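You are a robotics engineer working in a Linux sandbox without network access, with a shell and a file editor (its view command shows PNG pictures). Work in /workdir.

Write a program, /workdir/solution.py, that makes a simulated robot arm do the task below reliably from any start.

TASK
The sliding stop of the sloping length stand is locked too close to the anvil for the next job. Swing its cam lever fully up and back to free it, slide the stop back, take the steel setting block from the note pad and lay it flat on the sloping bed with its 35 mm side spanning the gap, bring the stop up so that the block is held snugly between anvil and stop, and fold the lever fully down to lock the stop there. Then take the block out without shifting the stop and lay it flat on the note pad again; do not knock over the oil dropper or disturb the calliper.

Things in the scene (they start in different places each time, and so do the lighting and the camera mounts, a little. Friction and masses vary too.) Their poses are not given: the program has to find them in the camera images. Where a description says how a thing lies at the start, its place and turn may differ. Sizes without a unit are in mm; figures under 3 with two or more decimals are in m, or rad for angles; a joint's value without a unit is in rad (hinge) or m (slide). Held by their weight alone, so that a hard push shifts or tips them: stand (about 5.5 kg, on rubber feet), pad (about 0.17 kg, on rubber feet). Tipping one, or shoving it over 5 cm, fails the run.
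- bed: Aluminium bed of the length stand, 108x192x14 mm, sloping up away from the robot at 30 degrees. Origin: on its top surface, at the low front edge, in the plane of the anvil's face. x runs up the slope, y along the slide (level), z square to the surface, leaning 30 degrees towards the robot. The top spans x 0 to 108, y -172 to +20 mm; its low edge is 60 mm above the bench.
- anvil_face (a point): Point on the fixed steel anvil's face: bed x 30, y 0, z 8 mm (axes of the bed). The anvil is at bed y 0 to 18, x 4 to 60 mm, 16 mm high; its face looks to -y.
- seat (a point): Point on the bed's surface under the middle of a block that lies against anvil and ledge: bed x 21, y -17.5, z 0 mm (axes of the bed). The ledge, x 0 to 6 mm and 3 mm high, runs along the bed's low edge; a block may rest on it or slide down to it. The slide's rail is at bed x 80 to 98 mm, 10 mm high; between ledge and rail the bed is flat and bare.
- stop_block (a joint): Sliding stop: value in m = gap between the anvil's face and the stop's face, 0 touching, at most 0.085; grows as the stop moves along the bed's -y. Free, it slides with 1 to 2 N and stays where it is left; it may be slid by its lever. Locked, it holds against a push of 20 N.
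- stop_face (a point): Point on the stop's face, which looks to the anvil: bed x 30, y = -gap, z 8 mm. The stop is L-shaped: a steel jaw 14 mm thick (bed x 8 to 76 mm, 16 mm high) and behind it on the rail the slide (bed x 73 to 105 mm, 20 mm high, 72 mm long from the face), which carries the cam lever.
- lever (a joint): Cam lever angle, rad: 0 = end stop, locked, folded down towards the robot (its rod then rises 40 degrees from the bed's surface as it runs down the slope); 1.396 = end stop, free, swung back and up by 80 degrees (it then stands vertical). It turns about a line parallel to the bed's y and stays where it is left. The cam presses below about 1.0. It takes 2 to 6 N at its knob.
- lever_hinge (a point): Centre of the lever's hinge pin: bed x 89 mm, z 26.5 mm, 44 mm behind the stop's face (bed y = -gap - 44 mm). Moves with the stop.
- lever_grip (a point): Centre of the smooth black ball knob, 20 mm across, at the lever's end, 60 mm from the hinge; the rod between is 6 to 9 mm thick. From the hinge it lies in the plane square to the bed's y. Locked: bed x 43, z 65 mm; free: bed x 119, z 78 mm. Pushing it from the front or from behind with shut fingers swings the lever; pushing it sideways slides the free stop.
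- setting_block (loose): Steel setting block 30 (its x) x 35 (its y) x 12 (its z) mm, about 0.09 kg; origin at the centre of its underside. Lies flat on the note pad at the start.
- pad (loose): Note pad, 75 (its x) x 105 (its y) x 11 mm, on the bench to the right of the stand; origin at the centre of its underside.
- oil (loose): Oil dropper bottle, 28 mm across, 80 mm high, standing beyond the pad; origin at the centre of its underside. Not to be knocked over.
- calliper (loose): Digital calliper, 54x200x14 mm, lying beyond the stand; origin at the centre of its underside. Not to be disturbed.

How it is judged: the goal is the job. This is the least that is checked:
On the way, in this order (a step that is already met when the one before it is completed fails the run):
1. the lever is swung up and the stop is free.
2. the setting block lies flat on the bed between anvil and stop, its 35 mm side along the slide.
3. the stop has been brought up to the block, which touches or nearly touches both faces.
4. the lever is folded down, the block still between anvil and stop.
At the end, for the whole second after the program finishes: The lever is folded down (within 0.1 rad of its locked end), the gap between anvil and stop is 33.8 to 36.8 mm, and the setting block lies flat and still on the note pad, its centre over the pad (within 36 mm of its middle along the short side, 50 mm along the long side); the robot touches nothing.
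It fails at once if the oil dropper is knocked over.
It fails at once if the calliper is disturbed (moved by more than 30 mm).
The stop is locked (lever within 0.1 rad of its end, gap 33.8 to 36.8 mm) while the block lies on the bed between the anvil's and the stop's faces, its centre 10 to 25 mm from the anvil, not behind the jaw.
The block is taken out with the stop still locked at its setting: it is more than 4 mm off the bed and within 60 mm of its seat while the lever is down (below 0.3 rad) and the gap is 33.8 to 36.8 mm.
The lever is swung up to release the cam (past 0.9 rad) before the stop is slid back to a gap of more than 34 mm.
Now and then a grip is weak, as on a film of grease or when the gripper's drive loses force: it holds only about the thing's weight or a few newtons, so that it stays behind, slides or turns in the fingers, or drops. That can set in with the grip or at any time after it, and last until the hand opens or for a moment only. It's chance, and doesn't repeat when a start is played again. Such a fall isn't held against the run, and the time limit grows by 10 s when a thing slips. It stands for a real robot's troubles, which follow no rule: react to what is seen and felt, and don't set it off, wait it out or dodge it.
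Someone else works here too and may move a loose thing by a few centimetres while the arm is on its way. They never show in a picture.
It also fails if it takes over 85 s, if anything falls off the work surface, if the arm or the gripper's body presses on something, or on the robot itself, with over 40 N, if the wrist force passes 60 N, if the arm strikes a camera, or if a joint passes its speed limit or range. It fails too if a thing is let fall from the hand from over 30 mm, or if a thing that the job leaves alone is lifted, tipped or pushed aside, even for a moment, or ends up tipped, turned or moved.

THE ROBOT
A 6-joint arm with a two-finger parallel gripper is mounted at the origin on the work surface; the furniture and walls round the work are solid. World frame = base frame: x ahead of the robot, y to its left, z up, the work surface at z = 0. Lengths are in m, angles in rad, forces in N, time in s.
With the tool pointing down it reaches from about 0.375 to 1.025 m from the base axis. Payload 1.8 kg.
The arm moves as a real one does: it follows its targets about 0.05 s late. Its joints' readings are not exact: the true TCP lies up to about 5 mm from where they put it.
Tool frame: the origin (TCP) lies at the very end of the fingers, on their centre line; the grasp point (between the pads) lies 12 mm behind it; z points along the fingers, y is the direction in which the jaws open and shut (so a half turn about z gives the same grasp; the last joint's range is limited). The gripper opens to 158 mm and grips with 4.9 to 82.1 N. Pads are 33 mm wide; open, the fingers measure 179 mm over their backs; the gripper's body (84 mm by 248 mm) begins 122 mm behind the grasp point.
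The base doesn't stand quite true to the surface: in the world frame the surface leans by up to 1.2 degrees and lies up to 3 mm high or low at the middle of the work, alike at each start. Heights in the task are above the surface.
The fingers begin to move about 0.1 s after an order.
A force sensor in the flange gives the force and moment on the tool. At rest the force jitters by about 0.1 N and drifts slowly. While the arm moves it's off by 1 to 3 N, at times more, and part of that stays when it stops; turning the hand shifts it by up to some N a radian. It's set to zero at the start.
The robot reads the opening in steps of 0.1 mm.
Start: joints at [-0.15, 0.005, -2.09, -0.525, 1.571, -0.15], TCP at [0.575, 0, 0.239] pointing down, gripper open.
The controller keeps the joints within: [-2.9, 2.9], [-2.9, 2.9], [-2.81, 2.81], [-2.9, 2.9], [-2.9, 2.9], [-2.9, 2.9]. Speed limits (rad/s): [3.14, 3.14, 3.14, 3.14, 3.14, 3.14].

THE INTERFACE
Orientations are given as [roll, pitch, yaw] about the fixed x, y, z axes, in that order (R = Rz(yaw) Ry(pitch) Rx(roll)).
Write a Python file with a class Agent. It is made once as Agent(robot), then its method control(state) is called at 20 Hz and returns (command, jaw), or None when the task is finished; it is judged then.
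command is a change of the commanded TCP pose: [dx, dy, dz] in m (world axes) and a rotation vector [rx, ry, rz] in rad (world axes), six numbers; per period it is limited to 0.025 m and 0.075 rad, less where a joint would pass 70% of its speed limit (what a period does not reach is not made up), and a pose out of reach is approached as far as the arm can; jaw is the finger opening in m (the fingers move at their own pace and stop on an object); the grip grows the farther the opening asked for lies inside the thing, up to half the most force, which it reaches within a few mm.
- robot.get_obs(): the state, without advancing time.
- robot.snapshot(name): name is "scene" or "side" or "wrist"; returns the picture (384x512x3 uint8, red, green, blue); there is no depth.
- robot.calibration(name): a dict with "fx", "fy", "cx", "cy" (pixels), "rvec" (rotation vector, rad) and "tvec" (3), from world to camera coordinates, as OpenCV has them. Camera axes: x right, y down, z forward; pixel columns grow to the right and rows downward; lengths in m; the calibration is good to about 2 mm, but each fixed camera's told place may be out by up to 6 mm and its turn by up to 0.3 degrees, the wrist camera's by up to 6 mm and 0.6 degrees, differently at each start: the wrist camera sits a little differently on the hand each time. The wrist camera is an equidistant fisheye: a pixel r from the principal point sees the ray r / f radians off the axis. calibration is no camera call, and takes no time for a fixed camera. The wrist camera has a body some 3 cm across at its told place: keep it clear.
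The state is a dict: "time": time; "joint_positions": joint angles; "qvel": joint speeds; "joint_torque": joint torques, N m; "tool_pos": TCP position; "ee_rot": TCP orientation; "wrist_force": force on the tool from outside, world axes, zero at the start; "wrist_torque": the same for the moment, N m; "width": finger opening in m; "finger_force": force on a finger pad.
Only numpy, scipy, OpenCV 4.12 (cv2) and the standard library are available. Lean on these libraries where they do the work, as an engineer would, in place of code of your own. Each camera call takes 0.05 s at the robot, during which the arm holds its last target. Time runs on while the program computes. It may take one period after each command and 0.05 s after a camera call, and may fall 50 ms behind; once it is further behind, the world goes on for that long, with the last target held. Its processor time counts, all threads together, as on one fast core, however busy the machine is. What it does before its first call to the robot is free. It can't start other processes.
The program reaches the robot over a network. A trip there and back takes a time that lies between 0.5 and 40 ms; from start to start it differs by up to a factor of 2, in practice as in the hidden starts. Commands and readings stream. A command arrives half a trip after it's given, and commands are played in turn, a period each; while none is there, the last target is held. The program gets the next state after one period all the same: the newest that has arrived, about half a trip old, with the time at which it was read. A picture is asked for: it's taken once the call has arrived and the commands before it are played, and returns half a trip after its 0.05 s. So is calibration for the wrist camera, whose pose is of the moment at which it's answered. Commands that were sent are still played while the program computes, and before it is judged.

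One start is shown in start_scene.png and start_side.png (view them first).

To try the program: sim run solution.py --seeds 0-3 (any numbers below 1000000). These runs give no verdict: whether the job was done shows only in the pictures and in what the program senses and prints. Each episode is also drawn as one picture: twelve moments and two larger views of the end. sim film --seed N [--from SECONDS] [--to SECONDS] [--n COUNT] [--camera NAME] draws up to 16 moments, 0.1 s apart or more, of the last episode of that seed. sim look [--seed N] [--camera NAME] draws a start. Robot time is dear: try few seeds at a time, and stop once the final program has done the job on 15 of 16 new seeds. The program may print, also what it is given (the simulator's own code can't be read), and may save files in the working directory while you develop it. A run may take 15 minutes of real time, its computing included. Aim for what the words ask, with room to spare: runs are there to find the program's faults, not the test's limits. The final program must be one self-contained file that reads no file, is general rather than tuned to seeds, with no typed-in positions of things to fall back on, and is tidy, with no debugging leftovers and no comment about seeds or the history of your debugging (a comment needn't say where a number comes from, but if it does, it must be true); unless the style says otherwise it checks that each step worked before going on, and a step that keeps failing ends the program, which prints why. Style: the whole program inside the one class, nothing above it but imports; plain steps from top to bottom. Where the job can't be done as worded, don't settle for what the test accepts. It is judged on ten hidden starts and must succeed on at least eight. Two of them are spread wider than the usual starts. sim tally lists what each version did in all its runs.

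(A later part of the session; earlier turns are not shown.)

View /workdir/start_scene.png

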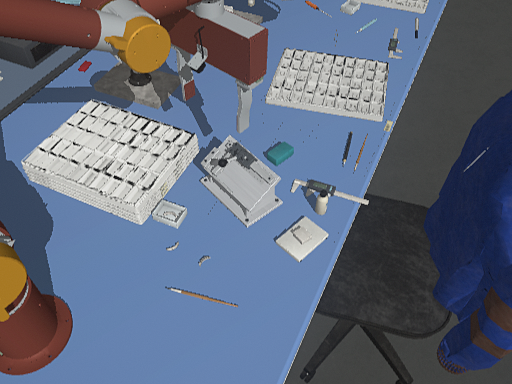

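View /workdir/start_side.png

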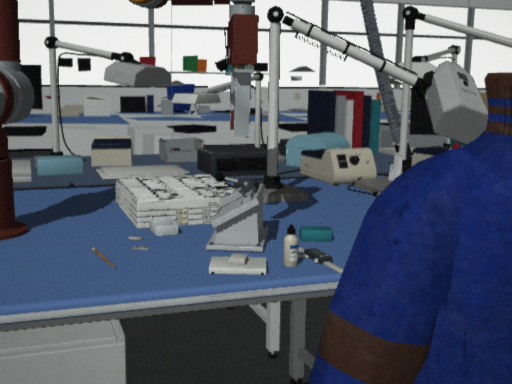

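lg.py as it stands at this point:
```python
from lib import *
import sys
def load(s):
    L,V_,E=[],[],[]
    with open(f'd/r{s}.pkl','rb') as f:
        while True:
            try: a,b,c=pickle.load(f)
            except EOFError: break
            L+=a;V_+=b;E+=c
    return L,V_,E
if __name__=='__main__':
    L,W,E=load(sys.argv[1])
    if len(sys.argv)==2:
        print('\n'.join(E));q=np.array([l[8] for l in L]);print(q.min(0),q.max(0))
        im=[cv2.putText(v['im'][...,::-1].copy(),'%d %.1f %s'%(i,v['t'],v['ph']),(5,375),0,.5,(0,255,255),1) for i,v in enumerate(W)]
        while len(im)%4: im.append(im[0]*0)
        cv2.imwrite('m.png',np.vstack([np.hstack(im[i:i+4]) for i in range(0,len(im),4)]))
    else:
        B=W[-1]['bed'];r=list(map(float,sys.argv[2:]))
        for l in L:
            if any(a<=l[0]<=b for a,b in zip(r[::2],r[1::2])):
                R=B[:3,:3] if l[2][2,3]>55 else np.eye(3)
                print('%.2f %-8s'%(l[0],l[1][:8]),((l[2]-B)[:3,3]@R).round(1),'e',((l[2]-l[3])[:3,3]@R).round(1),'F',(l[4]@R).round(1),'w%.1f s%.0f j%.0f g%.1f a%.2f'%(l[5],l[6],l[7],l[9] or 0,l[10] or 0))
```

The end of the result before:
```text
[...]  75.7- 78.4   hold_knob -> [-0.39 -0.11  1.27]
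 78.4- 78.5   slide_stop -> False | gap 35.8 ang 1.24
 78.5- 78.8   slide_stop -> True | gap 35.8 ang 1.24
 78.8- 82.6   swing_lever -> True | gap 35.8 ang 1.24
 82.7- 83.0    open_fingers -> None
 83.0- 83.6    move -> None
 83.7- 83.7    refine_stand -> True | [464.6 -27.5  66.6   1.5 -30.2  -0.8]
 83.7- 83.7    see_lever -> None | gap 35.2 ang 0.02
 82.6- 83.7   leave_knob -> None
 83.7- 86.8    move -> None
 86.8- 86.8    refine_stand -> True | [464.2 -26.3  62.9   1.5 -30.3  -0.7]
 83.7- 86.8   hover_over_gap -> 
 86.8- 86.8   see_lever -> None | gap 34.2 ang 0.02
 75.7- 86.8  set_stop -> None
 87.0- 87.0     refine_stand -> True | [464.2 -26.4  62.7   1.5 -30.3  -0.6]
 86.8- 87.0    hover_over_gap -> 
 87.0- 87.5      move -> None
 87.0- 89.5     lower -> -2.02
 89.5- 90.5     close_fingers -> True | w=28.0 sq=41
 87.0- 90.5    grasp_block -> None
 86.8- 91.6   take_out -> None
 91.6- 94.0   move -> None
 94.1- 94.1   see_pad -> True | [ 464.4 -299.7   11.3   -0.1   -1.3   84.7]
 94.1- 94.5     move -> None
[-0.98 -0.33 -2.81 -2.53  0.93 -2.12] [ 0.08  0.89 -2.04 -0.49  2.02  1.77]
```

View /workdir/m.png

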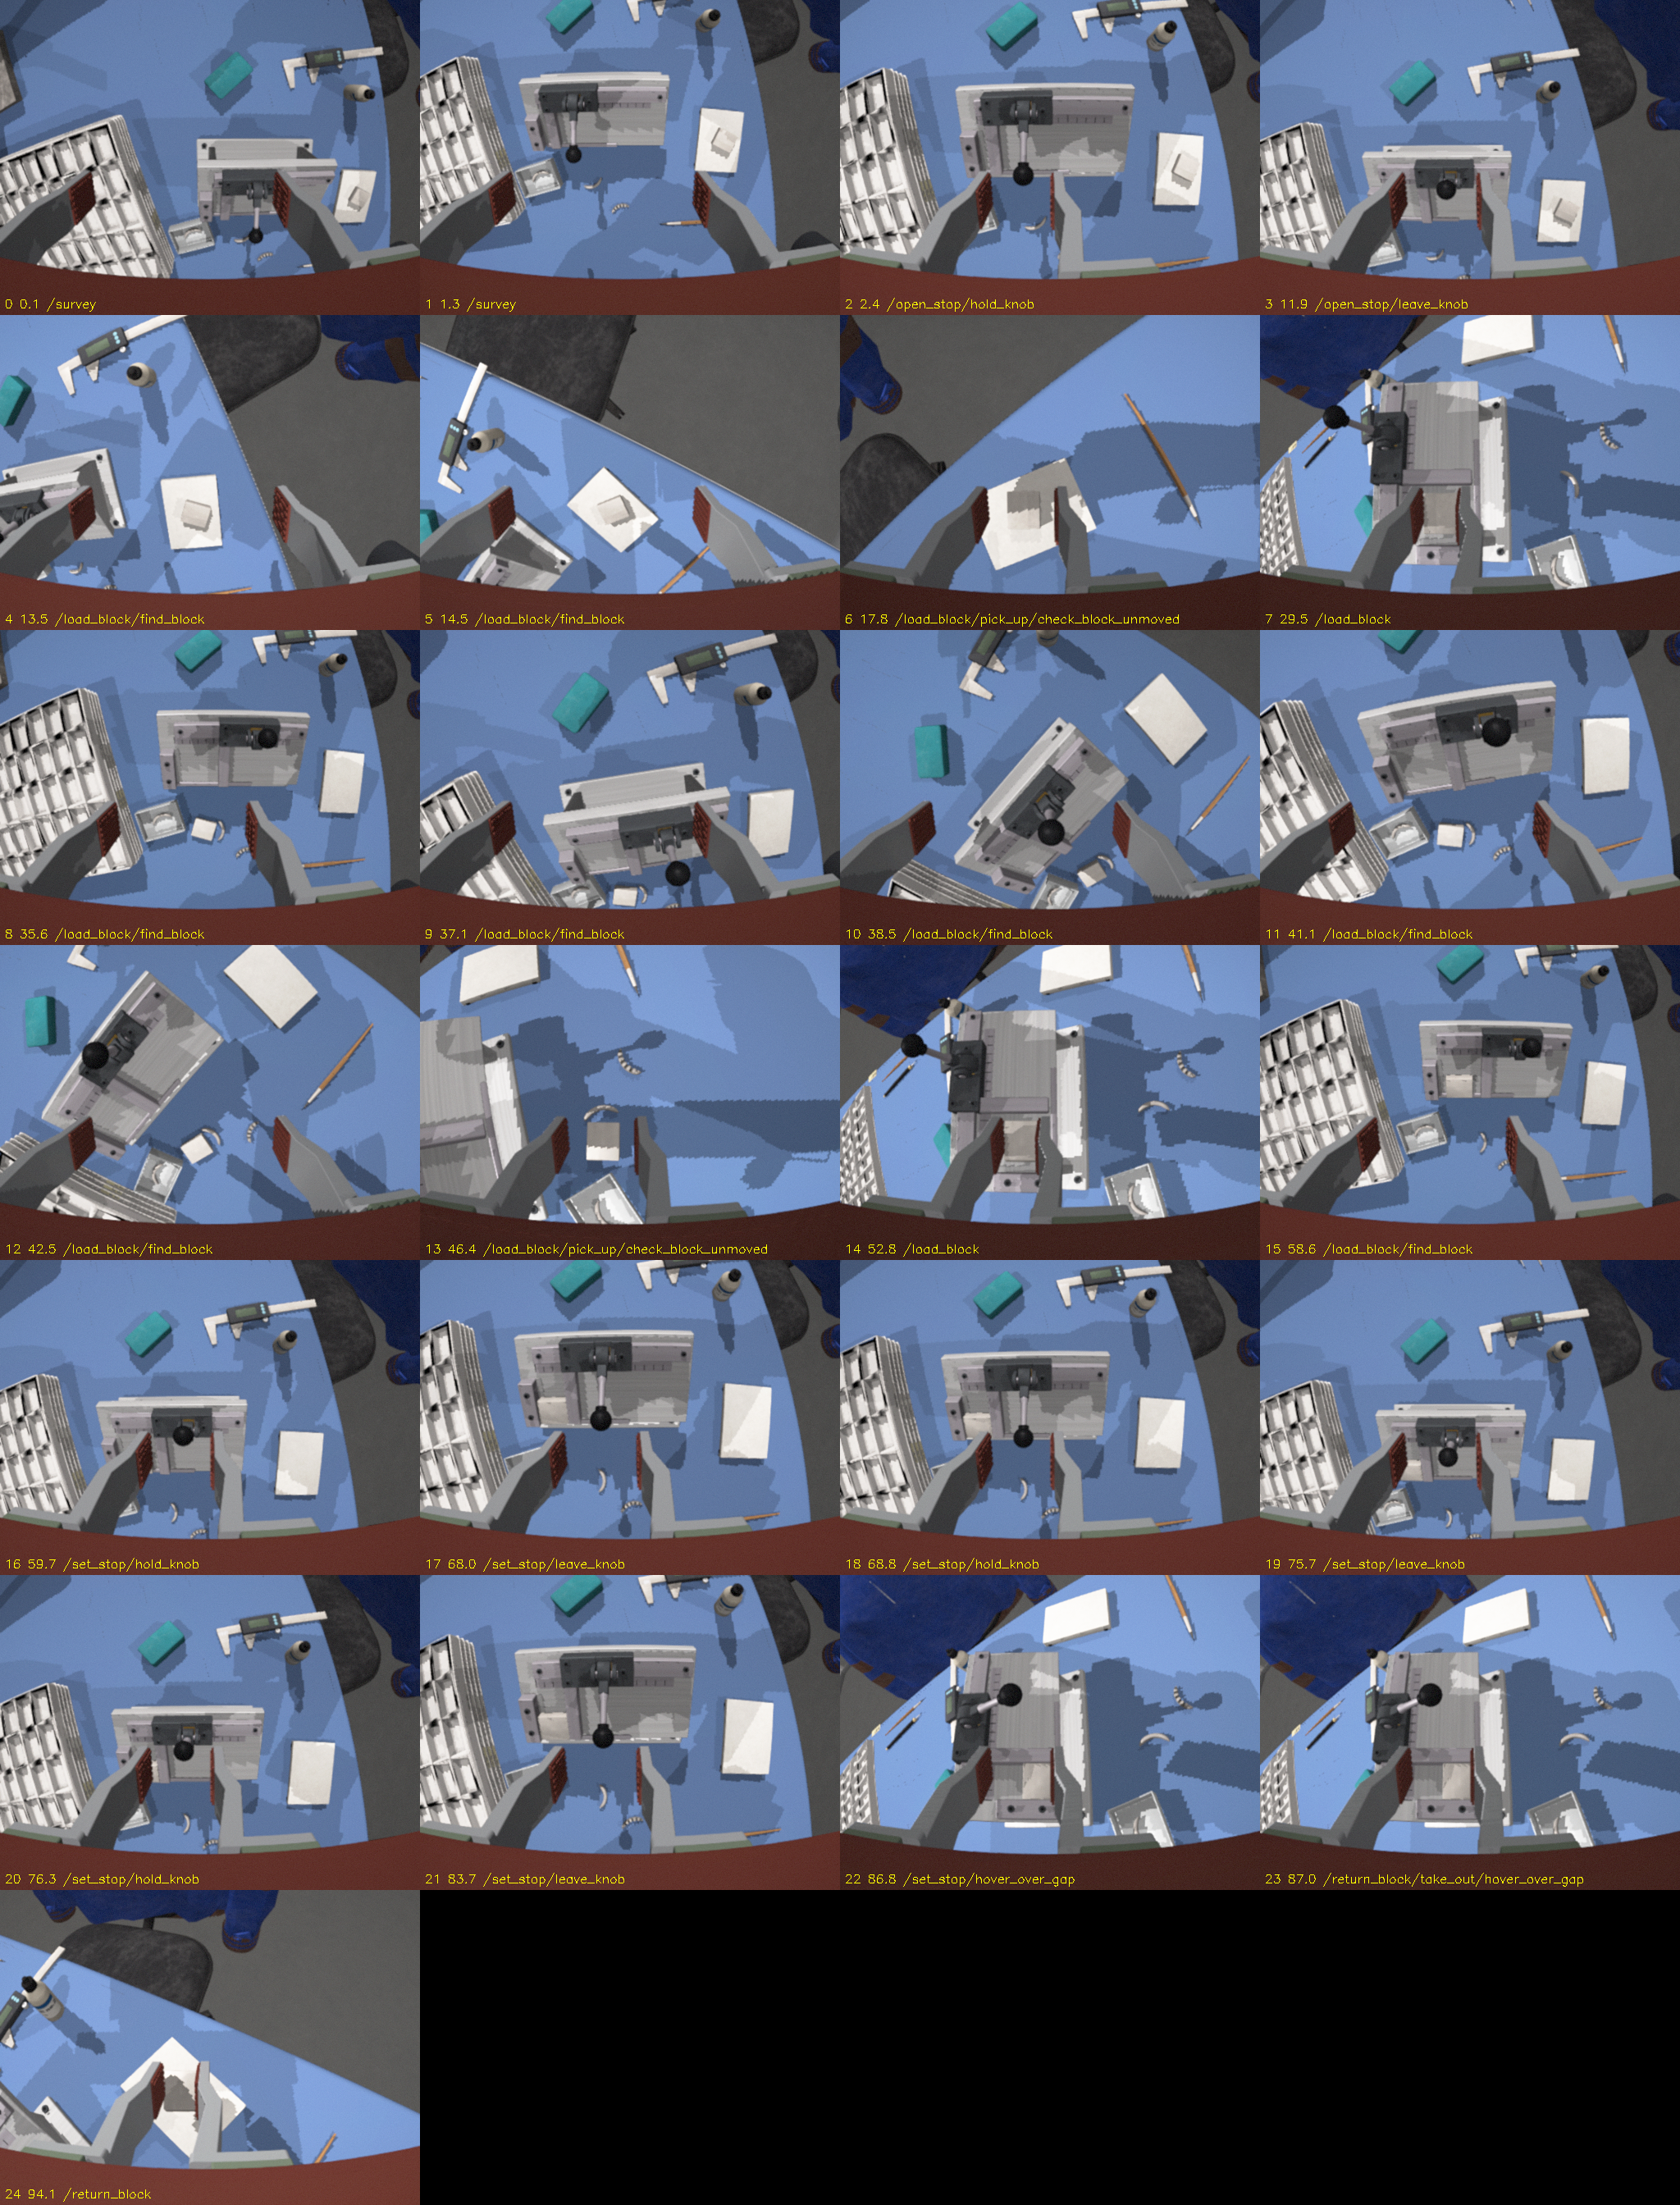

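```bash
cd /workdir; python3 lg.py 25 8.6 12.8 28.2 33.2 54 55.2| awk 'NR%2'; echo; python3 lg.py 25 62.6 67.2 72.5 74.8 | awk 'NR%2'; sim film --seed 25 --from 31.3 --to 33.5 --n 12 --camera wrist
```

```text
8.60 swing_le [123.9 -57.8  69.3] e [-1.7 -0.4 -0.2] F [-2.5 -0.7  5.8] w18.2 s41 j10 g11.5 a0.00
8.70 swing_le [124.7 -57.7  68.9] e [-1.8 -0.3 -0.2] F [-2.5 -1.6  5.7] w18.2 s41 j10 g11.5 a0.00
8.80 swing_le [125.5 -57.6  68.5] e [-1.9 -0.2 -0.2] F [-2.4 -1.1  4.9] w18.2 s41 j10 g11.5 a0.00
8.90 swing_le [126.3 -57.6  68. ] e [-2.  -0.1 -0.2] F [-2.3 -1.4  4.2] w18.2 s41 j10 g11.5 a0.00
9.00 swing_le [127.3 -57.5  67.5] e [-2.   0.  -0.3] F [-2.2 -1.3  3.6] w18.2 s41 j10 g11.5 a0.00
9.10 swing_le [128.1 -57.4  67.1] e [-2.   0.1 -0.3] F [-2.3 -1.4  3.6] w18.2 s41 j10 g11.5 a0.00
9.20 swing_le [129.  -57.4  66.6] e [-2.   0.2 -0.3] F [-2.5 -1.   3. ] w18.2 s41 j10 g11.5 a0.00
9.30 swing_le [129.9 -57.3  66.1] e [-2.   0.2 -0.3] F [-3.  -1.   2.7] w18.1 s41 j10 g11.5 a0.00
9.40 swing_le [130.5 -57.3  65.6] e [-2.2  0.2 -0.3] F [-4.  -1.   5.4] w18.1 s41 j10 g11.5 a0.00
9.50 swing_le [131.  -57.4  65.1] e [-0.5  0.1 -1.5] F [-6.5  0.4 10.2] w18.1 s41 j10 g11.5 a0.00
9.60 slide_st [131.5 -57.3  65. ] e [ 0.2  3.2 -1.9] F [-4.6 -1.2  3.4] w17.9 s41 j10 g11.5 a0.00
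9.70 slide_st [131.5 -57.3  65. ] e [ 0.4  6.2 -2. ] F [-4.6  0.3  4.2] w17.9 s41 j10 g11.5 a0.00
9.80 slide_st [131.5 -58.3  65. ] e [ 0.6  8.2 -2.1] F [-3.2  2.2  2.9] w17.9 s41 j10 g11.5 a0.00
9.90 slide_st [131.2 -61.5  65.3] e [ 0.3  8.  -1.8] F [-2.2  1.7 -0.1] w17.9 s41 j10 g11.5 a0.00
10.00 slide_st [130.7 -65.4  65.7] e [-0.2  7.1 -1.4] F [-1.   2.3 -1.1] w17.9 s41 j10 g11.5 a0.00
10.10 slide_st [130.2 -69.6  66. ] e [-0.8  5.9 -0.9] F [-2.   1.5 -2.9] w17.9 s41 j10 g11.5 a0.00
10.20 slide_st [129.7 -73.6  66.4] e [-1.2  4.9 -0.2] F [-2.3  2.4 -5.4] w17.9 s41 j10 g11.5 a0.00
10.30 slide_st [129.8 -77.8  66.3] e [-1.1  3.7 -0.1] F [-2.6  2.3 -3.1] w17.9 s41 j10 g11.5 a0.00
10.40 slide_st [129.9 -81.7  66.2] e [-0.9  2.8 -0.2] F [-3.5  1.2 -0.2] w17.9 s41 j10 g11.5 a0.00
10.50 slide_st [130.1 -84.8  66.1] e [-0.6  2.7 -0.2] F [-4.   1.5 -0.1] w17.9 s41 j10 g11.5 a0.00
10.60 slide_st [130.2 -87.8  66.1] e [-0.3  2.7 -0.3] F [-4.2  1.7 -1. ] w17.9 s41 j10 g11.5 a0.00
10.70 slide_st [130.3 -90.8  66.1] e [-0.   2.7 -0.3] F [-4.2  2.2 -0.1] w17.9 s41 j10 g11.5 a0.00
10.80 slide_st [130.3 -93.8  66.1] e [ 0.1  2.7 -0.3] F [-3.5  2.2  0.9] w17.9 s41 j10 g11.5 a0.00
10.90 leave_kn [130.3 -96.7  66.1] e [ 0.  -0.1 -0.3] F [-3.   1.3  0.4] w17.9 s41 j10 g11.5 a0.00
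11.00 open_fin [130.3 -97.4  66.2] e [ 0.1 -0.9 -0.2] F [-3.1  1.  -1.3] w17.9 s41 j60 g11.5 a0.00
11.10 open_fin [131.4 -97.2  66.4] e [ 1.2 -0.7  0. ] F [-0.9  0.8  0.1] w22.8 s0 j60 g11.5 a0.00
11.20 open_fin [132.5 -97.6  66.8] e [ 2.3 -1.1  0.4] F [-0.1  0.5  1.1] w47.9 s0 j60 g11.5 a0.00
11.30 move     [132.3 -97.3  66.7] e [ 0.4 -0.8 -5.1] F [0. 1. 1.] w58.5 s0 j60 g11.5 a0.00
11.40 move     [128.2 -95.9  68.1] e [ -7.6   0.6 -16.2] F [-1.2  0.1 -1.2] w59.9 s0 j60 g11.5 a0.00
11.50 move     [131.1 -95.4  79.7] e [ -9.1   1.1 -18.9] F [-0.9 -0.5  0.2] w60.0 s0 j60 g11.5 a0.00
11.60 move     [138.8 -95.8  95.7] e [ -4.2   0.6 -11.9] F [0.  0.7 0.9] w60.0 s0 j60 g11.5 a0.00
11.70 move     [143.6 -96.1 106.5] e [ 0.1  0.4 -2.8] F [0.8 0.3 2.5] w60.0 s0 j60 g11.5 a0.00
11.80 move     [143.9 -96.  108.8] e [ 0.3  0.4 -0.5] F [1.1 0.6 1.5] w60.0 s0 j60 g11.5 a0.00
12.03 move     [142.4 -96.1 108.3] e [-1.7  0.3 -2. ] F [-1.  -0.2  0.7] w60.0 s0 j158 g52.5 a1.40
12.12 move     [140.4 -97.8 109.1] e [-4.3  5.8 -2.5] F [-2.5  0.5  0.1] w64.9 s0 j158 g52.5 a1.40
12.22 move     [ 144.9 -104.2  112.8] e [-0.2 16.  -0.1] F [-0.3  0.4  2.6] w90.1 s0 j158 g52.5 a1.40
12.32 move     [ 146.2 -117.4  114. ] e [ 1.3 28.9  0.5] F [-0.9  2.7  0.2] w119.6 s0 j158 g52.5 a1.40
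12.43 move     [ 147.7 -142.8  114.9] e [ 3.2 31.9  1.1] F [-0.   1.9  0.3] w148.4 s0 j158 g52.5 a1.40
12.53 move     [ 145.6 -171.9  114.5] e [ 1.5 31.3  0.5] F [-0.4  0.7  1.8] w156.8 s0 j158 g52.5 a1.40
12.62 move     [ 144.9 -200.5  114.6] e [ 1.3 31.3  0.2] F [-0.2  0.7  1.8] w157.8 s0 j158 g52.5 a1.40
12.72 move     [ 144.6 -229.1  114.8] e [ 2.4 28.8  2. ] F [1.3 0.8 0. ] w157.9 s0 j158 g52.5 a1.40
28.21 move     [ 59.6 -41.8  21.7] e [ 28.6  -9.4 -12.4] F [-1.3  1.2  0.5] w29.1 s41 j20 g52.5 a1.40
28.31 move     [ 61.1 -42.3  23. ] e [ 30.1  -9.9 -11.2] F [-0.4  0.6  1.4] w29.1 s41 j20 g52.5 a1.40
28.41 move     [ 61.1 -43.8  23.6] e [ 30.  -11.4 -10.6] F [-1.5  0.4  0.1] w29.1 s41 j20 g52.5 a1.40
28.51 move     [ 61.7 -44.3  24. ] e [ 30.6 -11.9 -10.2] F [-0.2  1.8 -0.8] w29.1 s41 j20 g52.5 a1.40
28.61 move     [ 60.4 -45.1  24.2] e [ 29.3 -12.7 -10. ] F [-0.4  2.2 -0.1] w29.1 s41 j20 g52.5 a1.40
28.71 move     [ 59.1 -45.8  24.2] e [ 28.  -13.4 -10. ] F [ 0.2  2.6 -1.1] w29.1 s41 j20 g52.5 a1.40
28.81 move     [ 58.2 -46.3  24.2] e [ 27.1 -13.9 -10. ] F [-0.2  2.3 -0.7] w29.1 s41 j20 g52.5 a1.40
28.91 move     [ 57.7 -46.5  24.2] e [ 26.7 -14.1 -10. ] F [-0.2  2.2 -0.2] w29.1 s41 j20 g52.5 a1.40
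29.01 move     [ 57.5 -46.6  24.2] e [ 26.4 -14.2 -10. ] F [-0.6  2.6 -0. ] w29.1 s41 j20 g52.5 a1.40
29.11 move     [ 47.7 -47.3  34.2] e [ 16.7 -14.9  -0. ] F [ 6.8 -8.4 10.4] w29.1 s41 j20 g52.5 a1.40
29.21 move     [ 35.5 -40.3  33.5] e [ 4.4 -7.9 -0.7] F [ 6.  -2.8  2.8] w29.1 s41 j20 g52.5 a1.40
29.31 move     [ 33.2 -35.2  31.3] e [ 2.2 -2.8 -2.8] F [-2.4  7.8 -5.1] w29.1 s41 j20 g52.5 a1.40
29.41 move     [ 33.6 -37.8  32.2] e [ 2.6 -5.4 -2. ] F [-1.7  1.4 -2. ] w29.1 s41 j20 g52.5 a1.40
29.57 move     [ 34.9 -37.   32.3] e [ 5.6 -4.5 -1.4] F [-1.   1.9 -0.1] w29.1 s41 j20 g52.5 a1.40
29.68 move     [ 35.6 -37.3  32.8] e [ 8.7 -4.7 -0.2] F [-0.4  0.6  0.7] w29.1 s41 j20 g52.5 a1.40
29.77 move     [ 34.5 -37.   31.7] e [10.  -4.3 -0.7] F [ 0.3 -0.6  0.5] w29.1 s41 j20 g52.5 a1.40
29.88 move     [ 32.6 -36.4  30.3] e [ 8.7 -3.7 -1.9] F [0.  1.2 0.5] w29.1 s41 j20 g52.5 a1.40
29.98 move     [ 30.2 -36.1  29.6] e [ 6.3 -3.4 -2.6] F [-0.5  0.7 -0.6] w29.1 s41 j20 g52.5 a1.40
30.07 lower    [ 29.8 -36.1  29.8] e [ 5.9 -3.4 -1.8] F [-0.5  0.6 -0.6] w29.1 s41 j20 g52.5 a1.40
30.18 lower    [ 30.  -36.   29.9] e [ 6.1 -3.3 -0.3] F [-0.   0.9 -0.1] w29.1 s41 j20 g52.5 a1.40
30.27 lower    [ 28.6 -36.   28.8] e [ 4.6 -3.3  0.8] F [-0.3  0.5 -0.7] w29.1 s41 j20 g52.5 a1.40
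30.38 lower    [ 27.  -35.5  26.8] e [ 3.1 -2.8  0.9] F [-0.6  1.  -0. ] w29.1 s41 j20 g52.5 a1.40
30.48 lower    [ 27.6 -35.5  24.3] e [ 3.7 -2.8  0.6] F [0.5 0.7 0.2] w29.1 s41 j20 g52.5 a1.40
30.57 lower    [ 28.3 -35.5  21.8] e [ 4.4 -2.8  0.3] F [-0.1  0.8 -0.1] w29.1 s41 j20 g52.5 a1.40
30.68 lower    [ 28.7 -35.5  19.5] e [ 4.8 -2.8  0.2] F [-0.5  1.1 -0.3] w29.1 s41 j20 g52.5 a1.40
30.77 lower    [ 28.9 -35.5  17.2] e [ 5.  -2.8 -0.2] F [ 0.1  1.1 -0.7] w29.1 s41 j20 g52.5 a1.40
30.88 lower    [ 29.  -35.5  15.3] e [ 5.1 -2.8 -0.8] F [-0.7  0.3  0.3] w29.1 s41 j20 g52.5 a1.40
30.98 lower    [ 29.1 -35.5  13.8] e [ 5.2 -2.7 -1.1] F [-0.8  0.8  0.6] w29.1 s41 j20 g52.5 a1.40
31.07 lower    [ 29.2 -35.5  12.8] e [ 5.3 -2.7 -1.3] F [-0.5  1.6 -0.1] w29.1 s41 j20 g52.5 a1.40
31.18 lower    [ 29.2 -35.5  11.9] e [ 5.3 -2.7 -1.4] F [-1.1  1.3  0.2] w29.1 s41 j20 g52.5 a1.40
31.27 lower    [ 29.2 -35.6  11.2] e [ 5.3 -2.9 -1.2] F [-1.   0.7  0.2] w29.1 s41 j20 g52.5 a1.40
31.38 lower    [ 29.5 -36.1  11. ] e [ 5.6 -3.4 -0.3] F [-1.3  2.   3.3] w29.1 s41 j20 g52.5 a1.40
31.48 lower    [ 29.8 -36.8  10.9] e [ 5.9 -4.1 -0.9] F [-1.2  2.1  9.4] w29.1 s41 j20 g52.5 a1.40
31.57 open_fin [ 29.9 -36.9  10.9] e [ 6.  -4.2 -0.9] F [-0.9  1.7  8.5] w29.1 s41 j46 g52.5 a1.40
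31.68 open_fin [ 29.9 -36.9  10.9] e [ 5.9 -4.1 -0.9] F [-1.1  1.6  8.5] w29.1 s41 j46 g52.5 a1.40
31.77 open_fin [ 30.2 -36.2  10.2] e [ 6.3 -3.5 -1.6] F [0.1 0.5 0.6] w41.6 s1 j46 g52.5 a1.40
31.88 move     [ 30.4 -36.2  10.3] e [ 6.3 -3.4 -2.1] F [0.6 0.8 1.2] w45.5 s1 j46 g52.5 a1.40
31.98 move     [ 30.1 -36.2  10.2] e [ 5.  -3.5 -5.2] F [-0.8  0.5  1.3] w45.9 s1 j46 g52.5 a1.40
32.08 move     [ 31.2 -35.9  11.5] e [ 4.2 -3.3 -9.5] F [-0.2  1.4 -1. ] w45.9 s0 j46 g52.5 a1.40
32.17 move     [ 32.6 -35.7  17.4] e [ 3.9 -3.2 -9. ] F [-0.4  0.3 -0.5] w45.9 s0 j46 g52.5 a1.40
32.27 move     [ 35.3 -35.5  24.7] e [ 5.5 -3.  -4.8] F [0.2 0.3 0.6] w45.9 s0 j46 g52.5 a1.40
32.38 move     [ 36.5 -35.1  28.3] e [ 6.5 -2.6 -1.9] F [0.2 0.4 0.7] w45.9 s0 j46 g52.5 a1.40
32.48 move     [ 36.4 -35.   28.9] e [ 6.5 -2.6 -1.3] F [0.4 0.8 1.1] w45.9 s0 j46 g52.5 a1.40
32.58 move     [ 36.2 -35.   28.7] e [ 5.6 -2.6 -2.5] F [1.2 0.8 2.3] w45.9 s0 j46 g52.5 a1.40
32.67 move     [ 33.9 -35.   27.4] e [ 2.  -2.6 -6. ] F [0.5 0.9 0.4] w45.9 s0 j46 g52.5 a1.40
32.77 move     [ 33.6 -34.9  29.4] e [-0.3 -2.5 -7.7] F [0.3 0.2 0.4] w45.9 s0 j46 g52.5 a1.40
32.88 move     [ 32.2 -35.   33.4] e [-4.1 -2.6 -7.7] F [-0.9  0.6 -0.1] w45.9 s0 j46 g52.5 a1.40
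32.98 move     [ 35.2 -35.2  38.7] e [-3.5 -2.8 -6.5] F [-0.4  1.1  0.2] w45.9 s0 j46 g52.5 a1.40
33.08 move     [ 37.  -35.2  43. ] e [-4.1 -2.8 -6.5] F [0.7 0.9 0.4] w45.9 s0 j46 g52.5 a1.40
33.17 move     [ 38.7 -35.2  47.3] e [-5.2 -2.8 -6.9] F [-0.1  0.7  0.2] w45.9 s0 j46 g52.5 a1.40
54.07 lower    [ 23.7 -35.3  19.2] e [-0.7 -0.7  1.8] F [-0.4  1.2  0. ] w28.5 s41 j20 g57.5 a1.38
54.17 lower    [ 23.8 -34.9  17.2] e [-0.6 -0.3  1.2] F [-0.1  0.5 -0.1] w28.5 s41 j20 g57.5 a1.38
54.27 lower    [ 23.9 -34.7  16. ] e [-0.4 -0.2  1.1] F [-0.3  1.4  1.1] w28.5 s41 j20 g57.5 a1.38
54.37 lower    [ 24.2 -34.7  15.2] e [-0.2 -0.2 -0.3] F [0.  1.2 2.9] w28.6 s41 j20 g57.5 a1.38
54.47 lower    [ 24.2 -34.9  15.1] e [-0.2 -0.3 -0.9] F [0.2 0.6 2.1] w28.6 s41 j20 g57.5 a1.38
54.57 open_fin [ 24.2 -34.9  15. ] e [-0.2 -0.3 -1. ] F [0.3 0.5 2. ] w28.6 s41 j46 g57.5 a1.38
54.67 open_fin [ 24.2 -34.9  15. ] e [-0.2 -0.3 -1. ] F [0.  0.8 2.3] w28.6 s41 j46 g57.5 a1.38
54.77 open_fin [ 24.8 -34.5  15.2] e [ 0.4  0.  -0.8] F [0.7 0.6 1.1] w41.4 s0 j46 g57.5 a1.38
54.87 move     [ 25.4 -34.5  15.5] e [ 0.8  0.1 -1.1] F [ 0.5  1.2 -0.1] w45.5 s0 j46 g57.5 a1.38
54.97 move     [ 25.7 -34.6  16.5] e [ 0.1 -0.1 -3.2] F [0.4 0.7 0.1] w45.9 s0 j46 g57.5 a1.38
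55.07 move     [ 25.9 -34.3  19.4] e [-1.5  0.1 -5.8] F [ 0.   1.  -0.2] w45.9 s0 j46 g57.5 a1.38
55.17 move     [ 27.3 -34.1  24.9] e [-1.9  0.2 -5.8] F [ 0.   0.1 -0.5] w45.9 s0 j46 g57.5 a1.38

62.62 slide_st [114.5 -84.5  67.2] e [-0.9 -1.  -0.1] F [-0.2 -1.5 -1. ] w18.2 s41 j10 g57.0 a1.40
62.73 slide_st [114.5 -83.6  67.2] e [-0.9 -0.9 -0.1] F [ 0.1 -2.1 -0.7] w18.2 s41 j10 g57.0 a1.40
62.83 slide_st [114.5 -82.8  67.2] e [-1.  -1.  -0.1] F [-1.  -1.4 -0.7] w18.2 s41 j10 g57.0 a1.40
62.92 slide_st [114.5 -82.1  67.2] e [-0.9 -1.  -0.1] F [-0.8 -1.  -0.2] w18.2 s41 j10 g57.0 a1.40
63.02 slide_st [114.5 -81.2  67.2] e [-1.  -1.  -0.1] F [-1.6 -1.8  0.2] w18.2 s41 j10 g57.0 a1.40
63.12 slide_st [114.5 -80.4  67.2] e [-0.9 -1.  -0.1] F [-1.7 -2.3 -0.5] w18.2 s41 j10 g57.0 a1.40
63.23 slide_st [114.6 -79.6  67.2] e [-0.9 -1.  -0.1] F [-2.1 -1.4 -0.3] w18.2 s41 j10 g57.0 a1.40
63.33 slide_st [114.5 -79.4  67.2] e [-1.  -1.6  0. ] F [-2.  -3.2 -2.1] w18.2 s41 j10 g57.0 a1.40
63.42 slide_st [114.5 -79.3  67.3] e [-1.  -2.2  0.2] F [-1.8 -4.1 -3.1] w18.2 s41 j10 g57.0 a1.40
63.52 slide_st [114.5 -79.2  67.3] e [-1.  -2.9  0.5] F [-2.2 -5.9 -3.6] w18.2 s41 j10 g57.0 a1.40
63.62 swing_le [114.5 -79.1  67.3] e [-0.1 -2.5  0.3] F [-1.7 -6.8 -4.8] w18.2 s41 j10 g57.0 a1.40
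63.73 swing_le [114.3 -79.1  67.4] e [ 1.7 -2.1 -0.4] F [-0.7 -7.3 -4.4] w18.2 s41 j10 g57.0 a1.40
63.83 swing_le [112.8 -78.9  68.2] e [ 3.3 -1.4 -0.9] F [-0.1 -8.1 -5.5] w18.2 s41 j10 g57.0 a1.40
63.92 swing_le [110.2 -78.8  69.4] e [ 4.2 -0.5 -0.7] F [-0.1 -9.6 -7.1] w18.2 s41 j10 g57.0 a1.40
64.03 swing_le [107.4 -78.9  70.8] e [ 4.8  0.  -0.4] F [ 0.9 -8.7 -6.7] w18.2 s41 j10 g57.0 a1.40
64.12 swing_le [104.6 -79.1  71.9] e [ 5.5  0.3 -0.1] F [ 1.4 -7.2 -5.9] w18.2 s41 j10 g57.0 a1.40
64.22 swing_le [101.7 -79.2  72.9] e [6.1 0.6 0.1] F [ 0.7 -6.9 -4.8] w18.2 s41 j10 g57.0 a1.40
64.33 swing_le [ 98.7 -79.2  73.8] e [6.7 0.7 0.4] F [ 2.8 -5.8 -4.3] w18.2 s41 j10 g57.0 a1.40
64.42 swing_le [ 95.6 -79.3  74.6] e [7.2 0.9 0.7] F [ 2.4 -6.4 -4.1] w18.2 s41 j10 g57.0 a1.40
64.53 swing_le [ 92.6 -79.4  75.2] e [7.8 1.1 1. ] F [ 3.  -5.8 -2.8] w18.2 s41 j10 g57.0 a1.40
64.62 swing_le [ 89.6 -79.5  75.6] e [8.3 1.1 1.2] F [ 3.6 -5.5 -1.5] w18.2 s41 j10 g57.0 a1.40
64.72 swing_le [ 86.5 -79.5  76. ] e [8.9 1.2 1.5] F [ 3.7 -5.3 -1.6] w18.2 s41 j10 g57.0 a1.40
64.83 swing_le [ 83.6 -79.5  76.2] e [9.6 1.3 1.9] F [ 3.8 -5.3 -1.6] w18.2 s41 j10 g57.0 a1.40
64.92 swing_le [ 80.8 -79.6  76.3] e [10.4  1.3  2.2] F [ 4.6 -4.7 -0. ] w18.2 s41 j10 g57.0 a1.40
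65.03 swing_le [ 78.  -79.7  76.2] e [11.1  1.2  2.6] F [ 4.4 -4.4  1.5] w18.2 s41 j10 g57.0 a1.40
65.12 swing_le [ 75.  -79.8  76. ] e [11.7  1.1  3. ] F [ 4.5 -3.4  2.9] w18.2 s41 j10 g57.0 a1.40
65.22 swing_le [ 72.1 -79.8  75.7] e [12.3  1.   3.4] F [ 5.4 -4.   3.2] w18.2 s41 j10 g57.0 a1.40
65.33 swing_le [ 68.8 -79.8  75.4] e [12.5  1.   4. ] F [ 5.3 -4.2  2. ] w18.2 s41 j10 g57.0 a1.40
65.42 swing_le [ 66.  -79.8  75.1] e [13.1  1.1  5.1] F [ 6.7 -5.5 -4.8] w18.2 s41 j10 g57.0 a1.40
65.53 swing_le [ 63.9 -79.9  74.6] e [14.2  1.   6. ] F [ 6.  -3.4  2.4] w18.2 s41 j10 g57.0 a1.40
65.62 swing_le [ 62.5 -80.2  73.9] e [16.3  0.7  6.2] F [ 5.1 -1.6 11. ] w18.2 s41 j10 g57.0 a1.40
65.72 swing_le [ 57.3 -80.2  72.4] e [14.5  0.9  6.1] F [ 3.6 -2.6  7. ] w18.2 s41 j10 g57.0 a1.40
65.83 swing_le [ 55.4 -80.3  71.6] e [16.   0.8  6.6] F [ 4.4 -0.5 13.4] w18.2 s41 j10 g57.0 a1.40
65.92 swing_le [ 50.9 -80.4  69.7] e [14.7  0.7  6.4] F [ 4.4 -1.5  9.4] w18.2 s41 j10 g57.0 a1.40
66.03 swing_le [ 48.6 -80.5  68.5] e [15.6  0.6  6.8] F [ 3.7 -0.8  8.8] w18.2 s41 j10 g57.0 a1.40
66.12 swing_le [ 45.  -80.5  66.6] e [14.8  0.7  6.7] F [ 4.  -0.1 13. ] w18.2 s41 j10 g57.0 a1.40
66.22 swing_le [ 40.4 -80.4  64. ] e [11.9  0.9  5.6] F [ 4.2 -2.2  3.7] w18.2 s41 j10 g57.0 a1.40
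66.33 swing_le [ 38.8 -80.6  62.6] e [11.6  0.7  5.2] F [ 2.3 -0.5 12.2] w18.2 s41 j10 g57.0 a1.40
66.42 swing_le [ 36.3 -80.3  61. ] e [9.9 1.2 4.4] F [ 3.8 -3.3 -2.3] w18.1 s41 j10 g57.0 a1.40
66.53 swing_le [ 34.7 -80.4  59.8] e [8.8 1.5 4.1] F [ 3.9 -2.3  1.8] w18.1 s41 j10 g57.0 a1.40
66.62 swing_le [ 33.1 -80.6  58.4] e [7.9 1.3 3.4] F [ 2.9 -1.1  9.3] w18.0 s41 j10 g57.0 a1.40
66.72 swing_le [ 31.  -80.5  56.9] e [6.4 1.4 2.8] F [ 4.5 -1.1  2.1] w17.9 s41 j10 g57.0 a1.40
66.83 swing_le [ 29.1 -80.5  55.4] e [4.9 1.5 2.1] F [ 5.6 -2.1 -0.6] w17.6 s41 j10 g57.0 a1.40
66.92 swing_le [ 27.2 -80.4  53.9] e [3.4 1.6 1.7] F [ 5.3 -1.1 -4.9] w16.3 s41 j10 g57.0 a1.40
67.03 leave_kn [ 19.3 -80.2  51.6] e [-4.5  1.8 -0.7] F [-4.  -1.   2.1] w11.2 s3 j10 g57.0 a1.40
67.12 open_fin [ 19.5 -80.4  51.5] e [-4.4  1.6 -0.7] F [-4.6  0.4  4.4] w10.3 s5 j60 g57.0 a1.40
72.50 swing_le [106.8 -80.3  77.5] e [ 0.2 -0.1  2.9] F [-3.1  2.1  5. ] w18.2 s41 j10 g35.8 a0.18
72.60 swing_le [110.2 -80.7  76.7] e [ 1.4 -0.5  2.8] F [-2.2  1.2  7.1] w18.2 s41 j10 g35.8 a0.18
72.70 swing_le [112.7 -81.1  75.9] e [ 2.2 -0.9  2.3] F [-1.1  1.2  9.9] w18.2 s41 j10 g35.8 a0.18
72.80 swing_le [114.2 -81.1  75.4] e [ 2.4 -0.9  2.1] F [-1.8  1.4  7.6] w18.2 s41 j10 g35.8 a0.18
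72.90 swing_le [115.2 -81.1  75.1] e [ 2.4 -0.8  2. ] F [-1.7  1.3  7.7] w18.2 s41 j10 g35.8 a0.18
73.00 swing_le [116.1 -81.1  74.7] e [ 2.2 -0.8  1.9] F [-1.5  1.6  8.7] w18.2 s41 j10 g35.8 a0.18
73.10 swing_le [116.9 -81.   74.4] e [ 2.  -0.8  1.8] F [-1.8  1.   8.1] w18.2 s41 j10 g35.8 a0.18
73.20 swing_le [117.7 -81.   74.2] e [ 1.9 -0.8  1.8] F [-1.4  0.8  8. ] w18.2 s41 j10 g35.8 a0.18
73.30 swing_le [118.6 -81.   73.8] e [ 1.7 -0.8  1.8] F [-1.9  0.3  6.8] w18.2 s41 j10 g35.8 a0.18
73.40 swing_le [119.4 -81.   73.5] e [ 1.7 -0.8  1.7] F [-1.8  0.4  7.3] w18.2 s41 j10 g35.8 a0.18
73.50 swing_le [120.3 -81.   73.1] e [ 1.6 -0.8  1.6] F [-1.8  1.   8.2] w18.2 s41 j10 g35.8 a0.18
73.60 swing_le [121.2 -81.   72.7] e [ 1.4 -0.8  1.5] F [-1.4  1.2  7.8] w18.2 s41 j10 g35.8 a0.18
73.70 swing_le [121.9 -81.   72.4] e [ 1.2 -0.8  1.5] F [-1.   1.9  7.4] w18.2 s41 j10 g35.8 a0.18
73.80 swing_le [122.8 -80.9  72. ] e [ 1.  -0.7  1.3] F [-0.4  1.4  7.6] w18.2 s41 j10 g35.8 a0.18
73.90 swing_le [123.5 -80.9  71.6] e [ 0.7 -0.7  1.2] F [-0.5  0.9  7.3] w18.2 s41 j10 g35.8 a0.18
74.00 swing_le [124.2 -80.9  71.3] e [ 0.4 -0.7  1.1] F [-0.9  0.7  8.2] w18.2 s41 j10 g35.8 a0.18
74.10 swing_le [125.  -80.9  70.9] e [ 0.2 -0.7  1. ] F [-0.5  0.6  7.8] w18.1 s41 j10 g35.8 a0.18
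74.20 swing_le [125.7 -80.8  70.5] e [-0.2 -0.6  0.9] F [-0.9 -0.3  7.5] w18.1 s41 j10 g35.8 a0.18
74.30 swing_le [126.4 -80.9  70.2] e [-0.4 -0.7  0.8] F [-0.3  0.3  7. ] w18.1 s41 j10 g35.8 a0.18
74.40 swing_le [127.1 -80.9  69.7] e [-0.7 -0.7  0.7] F [-0.1  0.2  6.4] w18.0 s41 j10 g35.8 a0.18
74.50 swing_le [127.9 -80.7  69.3] e [-0.8 -0.5  0.6] F [ 0.1 -0.6  4. ] w17.8 s41 j10 g35.8 a0.18
74.60 swing_le [128.7 -80.6  68.9] e [-1.  -0.4  0.6] F [ 0.7 -0.9  2.3] w17.4 s41 j10 g35.8 a0.18
74.70 leave_kn [130.1 -80.2  68.4] e [0.1 0.  0.3] F [ 1.6 -0.8  1.9] w14.1 s2 j10 g35.8 a0.18
74.80 open_fin [130.7 -80.1  68. ] e [ 0.6  0.1 -0. ] F [ 2.  -1.   0.9] w10.6 s2 j60 g35.8 a0.18
picture: /workdir/pics/part_1_25.png
```

View /workdir/pics/part_1_25.png

```bash
cd /workdir; python3 lg.py 25 33.2 34.2 | awk 'NR%2'; python3 lg.py 25 49.5 54 | awk 'NR%4==0'; sim film --seed 25 --from 31.5 --to 34.5 --n 12 --camera side; sim tally
```

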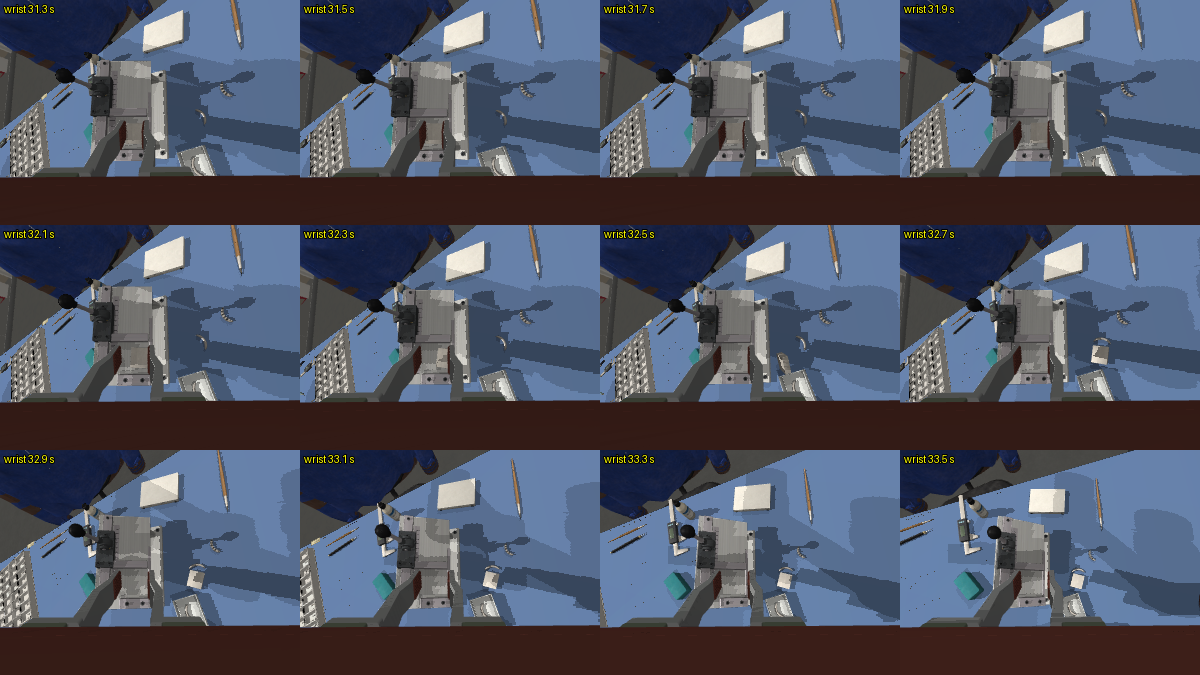

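```text
33.23 move     [ 39.6 -35.1  49.5] e [-5.7 -2.7 -7.2] F [-0.4  1.3  0.6] w45.9 s0 j46 g52.5 a1.40
33.33 move     [ 41.6 -35.1  54.2] e [-6.8 -2.7 -7.8] F [-0.4  0.3  0.3] w45.9 s0 j46 g52.5 a1.40
33.42 move     [ 44.1 -35.   59.3] e [-7.4 -2.6 -8. ] F [-0.8  0.7  0.8] w45.9 s0 j46 g52.5 a1.40
33.52 move     [ 48.3 -35.   64.9] e [-5.2 -2.6 -6. ] F [0.5 1.1 0.8] w45.9 s0 j46 g52.5 a1.40
33.62 move     [ 51.3 -35.2  68.6] e [-3.1 -2.8 -3.9] F [0.8 1.1 0.9] w46.1 s0 j46 g52.5 a1.40
33.73 move     [ 51.5 -35.2  69.8] e [-2.9 -2.8 -2.6] F [0.8 0.5 0.7] w46.1 s0 j46 g52.5 a1.40
33.83 move     [ 52.  -35.5  70. ] e [-3.  -3.1 -3.6] F [-0.7  0.4  0.7] w46.1 s0 j110 g52.5 a1.40
33.92 move     [ 54.5 -35.6  70.7] e [-3.8 -3.2 -8.4] F [0.1 0.4 0.2] w46.1 s0 j110 g52.5 a1.40
34.02 move     [ 59.6 -33.1  75.4] e [ -4.5  -0.8 -13.8] F [-0.5  2.4 -0.8] w62.4 s0 j110 g52.5 a1.40
34.12 move     [ 68.6 -32.8  85.9] e [ -3.3  -0.5 -16.7] F [-0.7  1.8  1. ] w90.7 s0 j110 g52.5 a1.40
49.66 close_fi [-82.1 -41.9 -49. ] e [-0.7 -0.1 -0.3] F [-0.5  0.9  0.4] w29.0 s41 j20 g57.5 a1.38
49.86 move     [-82.5 -41.8 -48.9] e [-1.1 -0.  -3.1] F [ 0.1  1.  -0.5] w29.0 s41 j20 g57.5 a1.38
50.06 move     [-83.2 -41.7 -42.6] e [-1.8  0.1 -6.8] F [ 0.4  0.3 -1.8] w29.0 s41 j20 g57.5 a1.38
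50.26 move     [-83.3 -41.7 -31.9] e [-1.9  0.1 -2.7] F [-0.5  1.  -0.4] w29.0 s41 j20 g57.5 a1.38
50.46 move     [-82.1 -41.8 -28.6] e [-0.7  0.   0. ] F [-0.8  1.1 -0.2] w29.0 s41 j20 g57.5 a1.38
50.66 move     [-85.1 -41.4 -24.9] e [ -3.6   0.8 -20.1] F [-0.5  0.5 -3.4] w29.0 s41 j20 g57.5 a1.38
50.86 move     [-63.8 -41.1  57.3] e [-17.8  -2.9 -18.1] F [-1.3  1.4 -0.6] w29.0 s41 j20 g57.5 a1.38
51.06 move     [-32.6 -34.9  85. ] e [-9.3 -6.   1.6] F [0.  2.8 0.7] w29.0 s41 j20 g57.5 a1.38
51.26 move     [-11.  -31.   82.4] e [-3.5 -2.  10.3] F [-0.6  0.5  0.4] w28.5 s41 j20 g57.5 a1.38
51.46 move     [  2.3 -30.4  67.6] e [-3.1  0.6  8. ] F [-1.5  1.5  0.1] w28.5 s41 j20 g57.5 a1.38
51.66 move     [ 15.6 -32.2  54.6] e [-1.8  0.8  6.7] F [-1.4  0.9 -0.4] w28.5 s41 j20 g57.5 a1.38
51.86 move     [ 26.7 -34.3  41.9] e [-1.6  0.4  4.6] F [0.6 1.3 0.7] w28.5 s41 j20 g57.5 a1.38
52.06 move     [ 30.3 -35.7  32.4] e [-1.3 -0.4 -1.7] F [-1.   0.8 -0.5] w28.5 s41 j20 g57.5 a1.38
52.26 move     [ 32.4 -35.4  32.6] e [ 0.9 -0.1 -1.5] F [-0.5  0.2 -0.8] w28.5 s41 j20 g57.5 a1.38
52.46 move     [ 33.4 -35.4  33.4] e [ 1.9 -0.1 -0.7] F [ 0.5  0.7 -1.2] w28.5 s41 j20 g57.5 a1.38
52.66 move     [ 32.1 -35.5  34. ] e [ 0.6 -0.2 -0.1] F [-0.7  1.2 -0.9] w28.5 s41 j20 g57.5 a1.38
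52.92 move     [ 32.1 -35.5  34.8] e [ 3.5 -0.5  1.6] F [ 0.1  0.3 -0.3] w28.5 s41 j20 g57.5 a1.38
53.12 move     [ 26.4 -35.3  33. ] e [ 2.  -0.8  0.9] F [ 0.3  0.9 -0.6] w28.5 s41 j20 g57.5 a1.38
53.32 lower    [ 23.7 -35.2  32. ] e [-0.6 -0.8  0.1] F [0.6 1.4 0.1] w28.5 s41 j20 g57.5 a1.38
53.52 lower    [ 23.2 -35.2  31.6] e [-1.2 -0.7  2.5] F [0.1 0.6 0. ] w28.5 s41 j20 g57.5 a1.38
53.72 lower    [ 22.3 -35.5  27.5] e [-2.1 -1.   2.8] F [ 0.2  0.7 -0.9] w28.5 s41 j20 g57.5 a1.38
53.92 lower    [ 23.3 -35.7  22.6] e [-1.1 -1.2  2.3] F [-0.2  1.  -0.4] w28.5 s41 j20 g57.5 a1.38
picture: /workdir/pics/part_2_25.png
version 1, probe0.py: 1 runs, on seeds 0; peak wrist force 0 N, highest fall 0 mm, largest shift of a thing to be left alone 0 mm
version 2, probe1.py: 2 runs, on seeds 0-1; peak wrist force 4 N, highest fall 0 mm, largest shift of a thing to be left alone 0 mm
version 3, dbg.py: 1 runs, on seeds 0; peak wrist force 60 N, highest fall 0 mm, largest shift of a thing to be left alone 0 mm
version 4, dbg.py: 1 runs, on seeds 25; peak wrist force 3 N, highest fall 0 mm, largest shift of a thing to be left alone 0 mm
version 5, dbg.py: 1 runs, on seeds 0; peak wrist force 25 N, highest fall 0 mm, largest shift of a thing to be left alone 0 mm
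version 6, dbg.py: 1 runs, on seeds 25; peak wrist force 20 N, highest fall 31 mm, largest shift of a thing to be left alone 26 mm
The program as it stands hasn't run.
```

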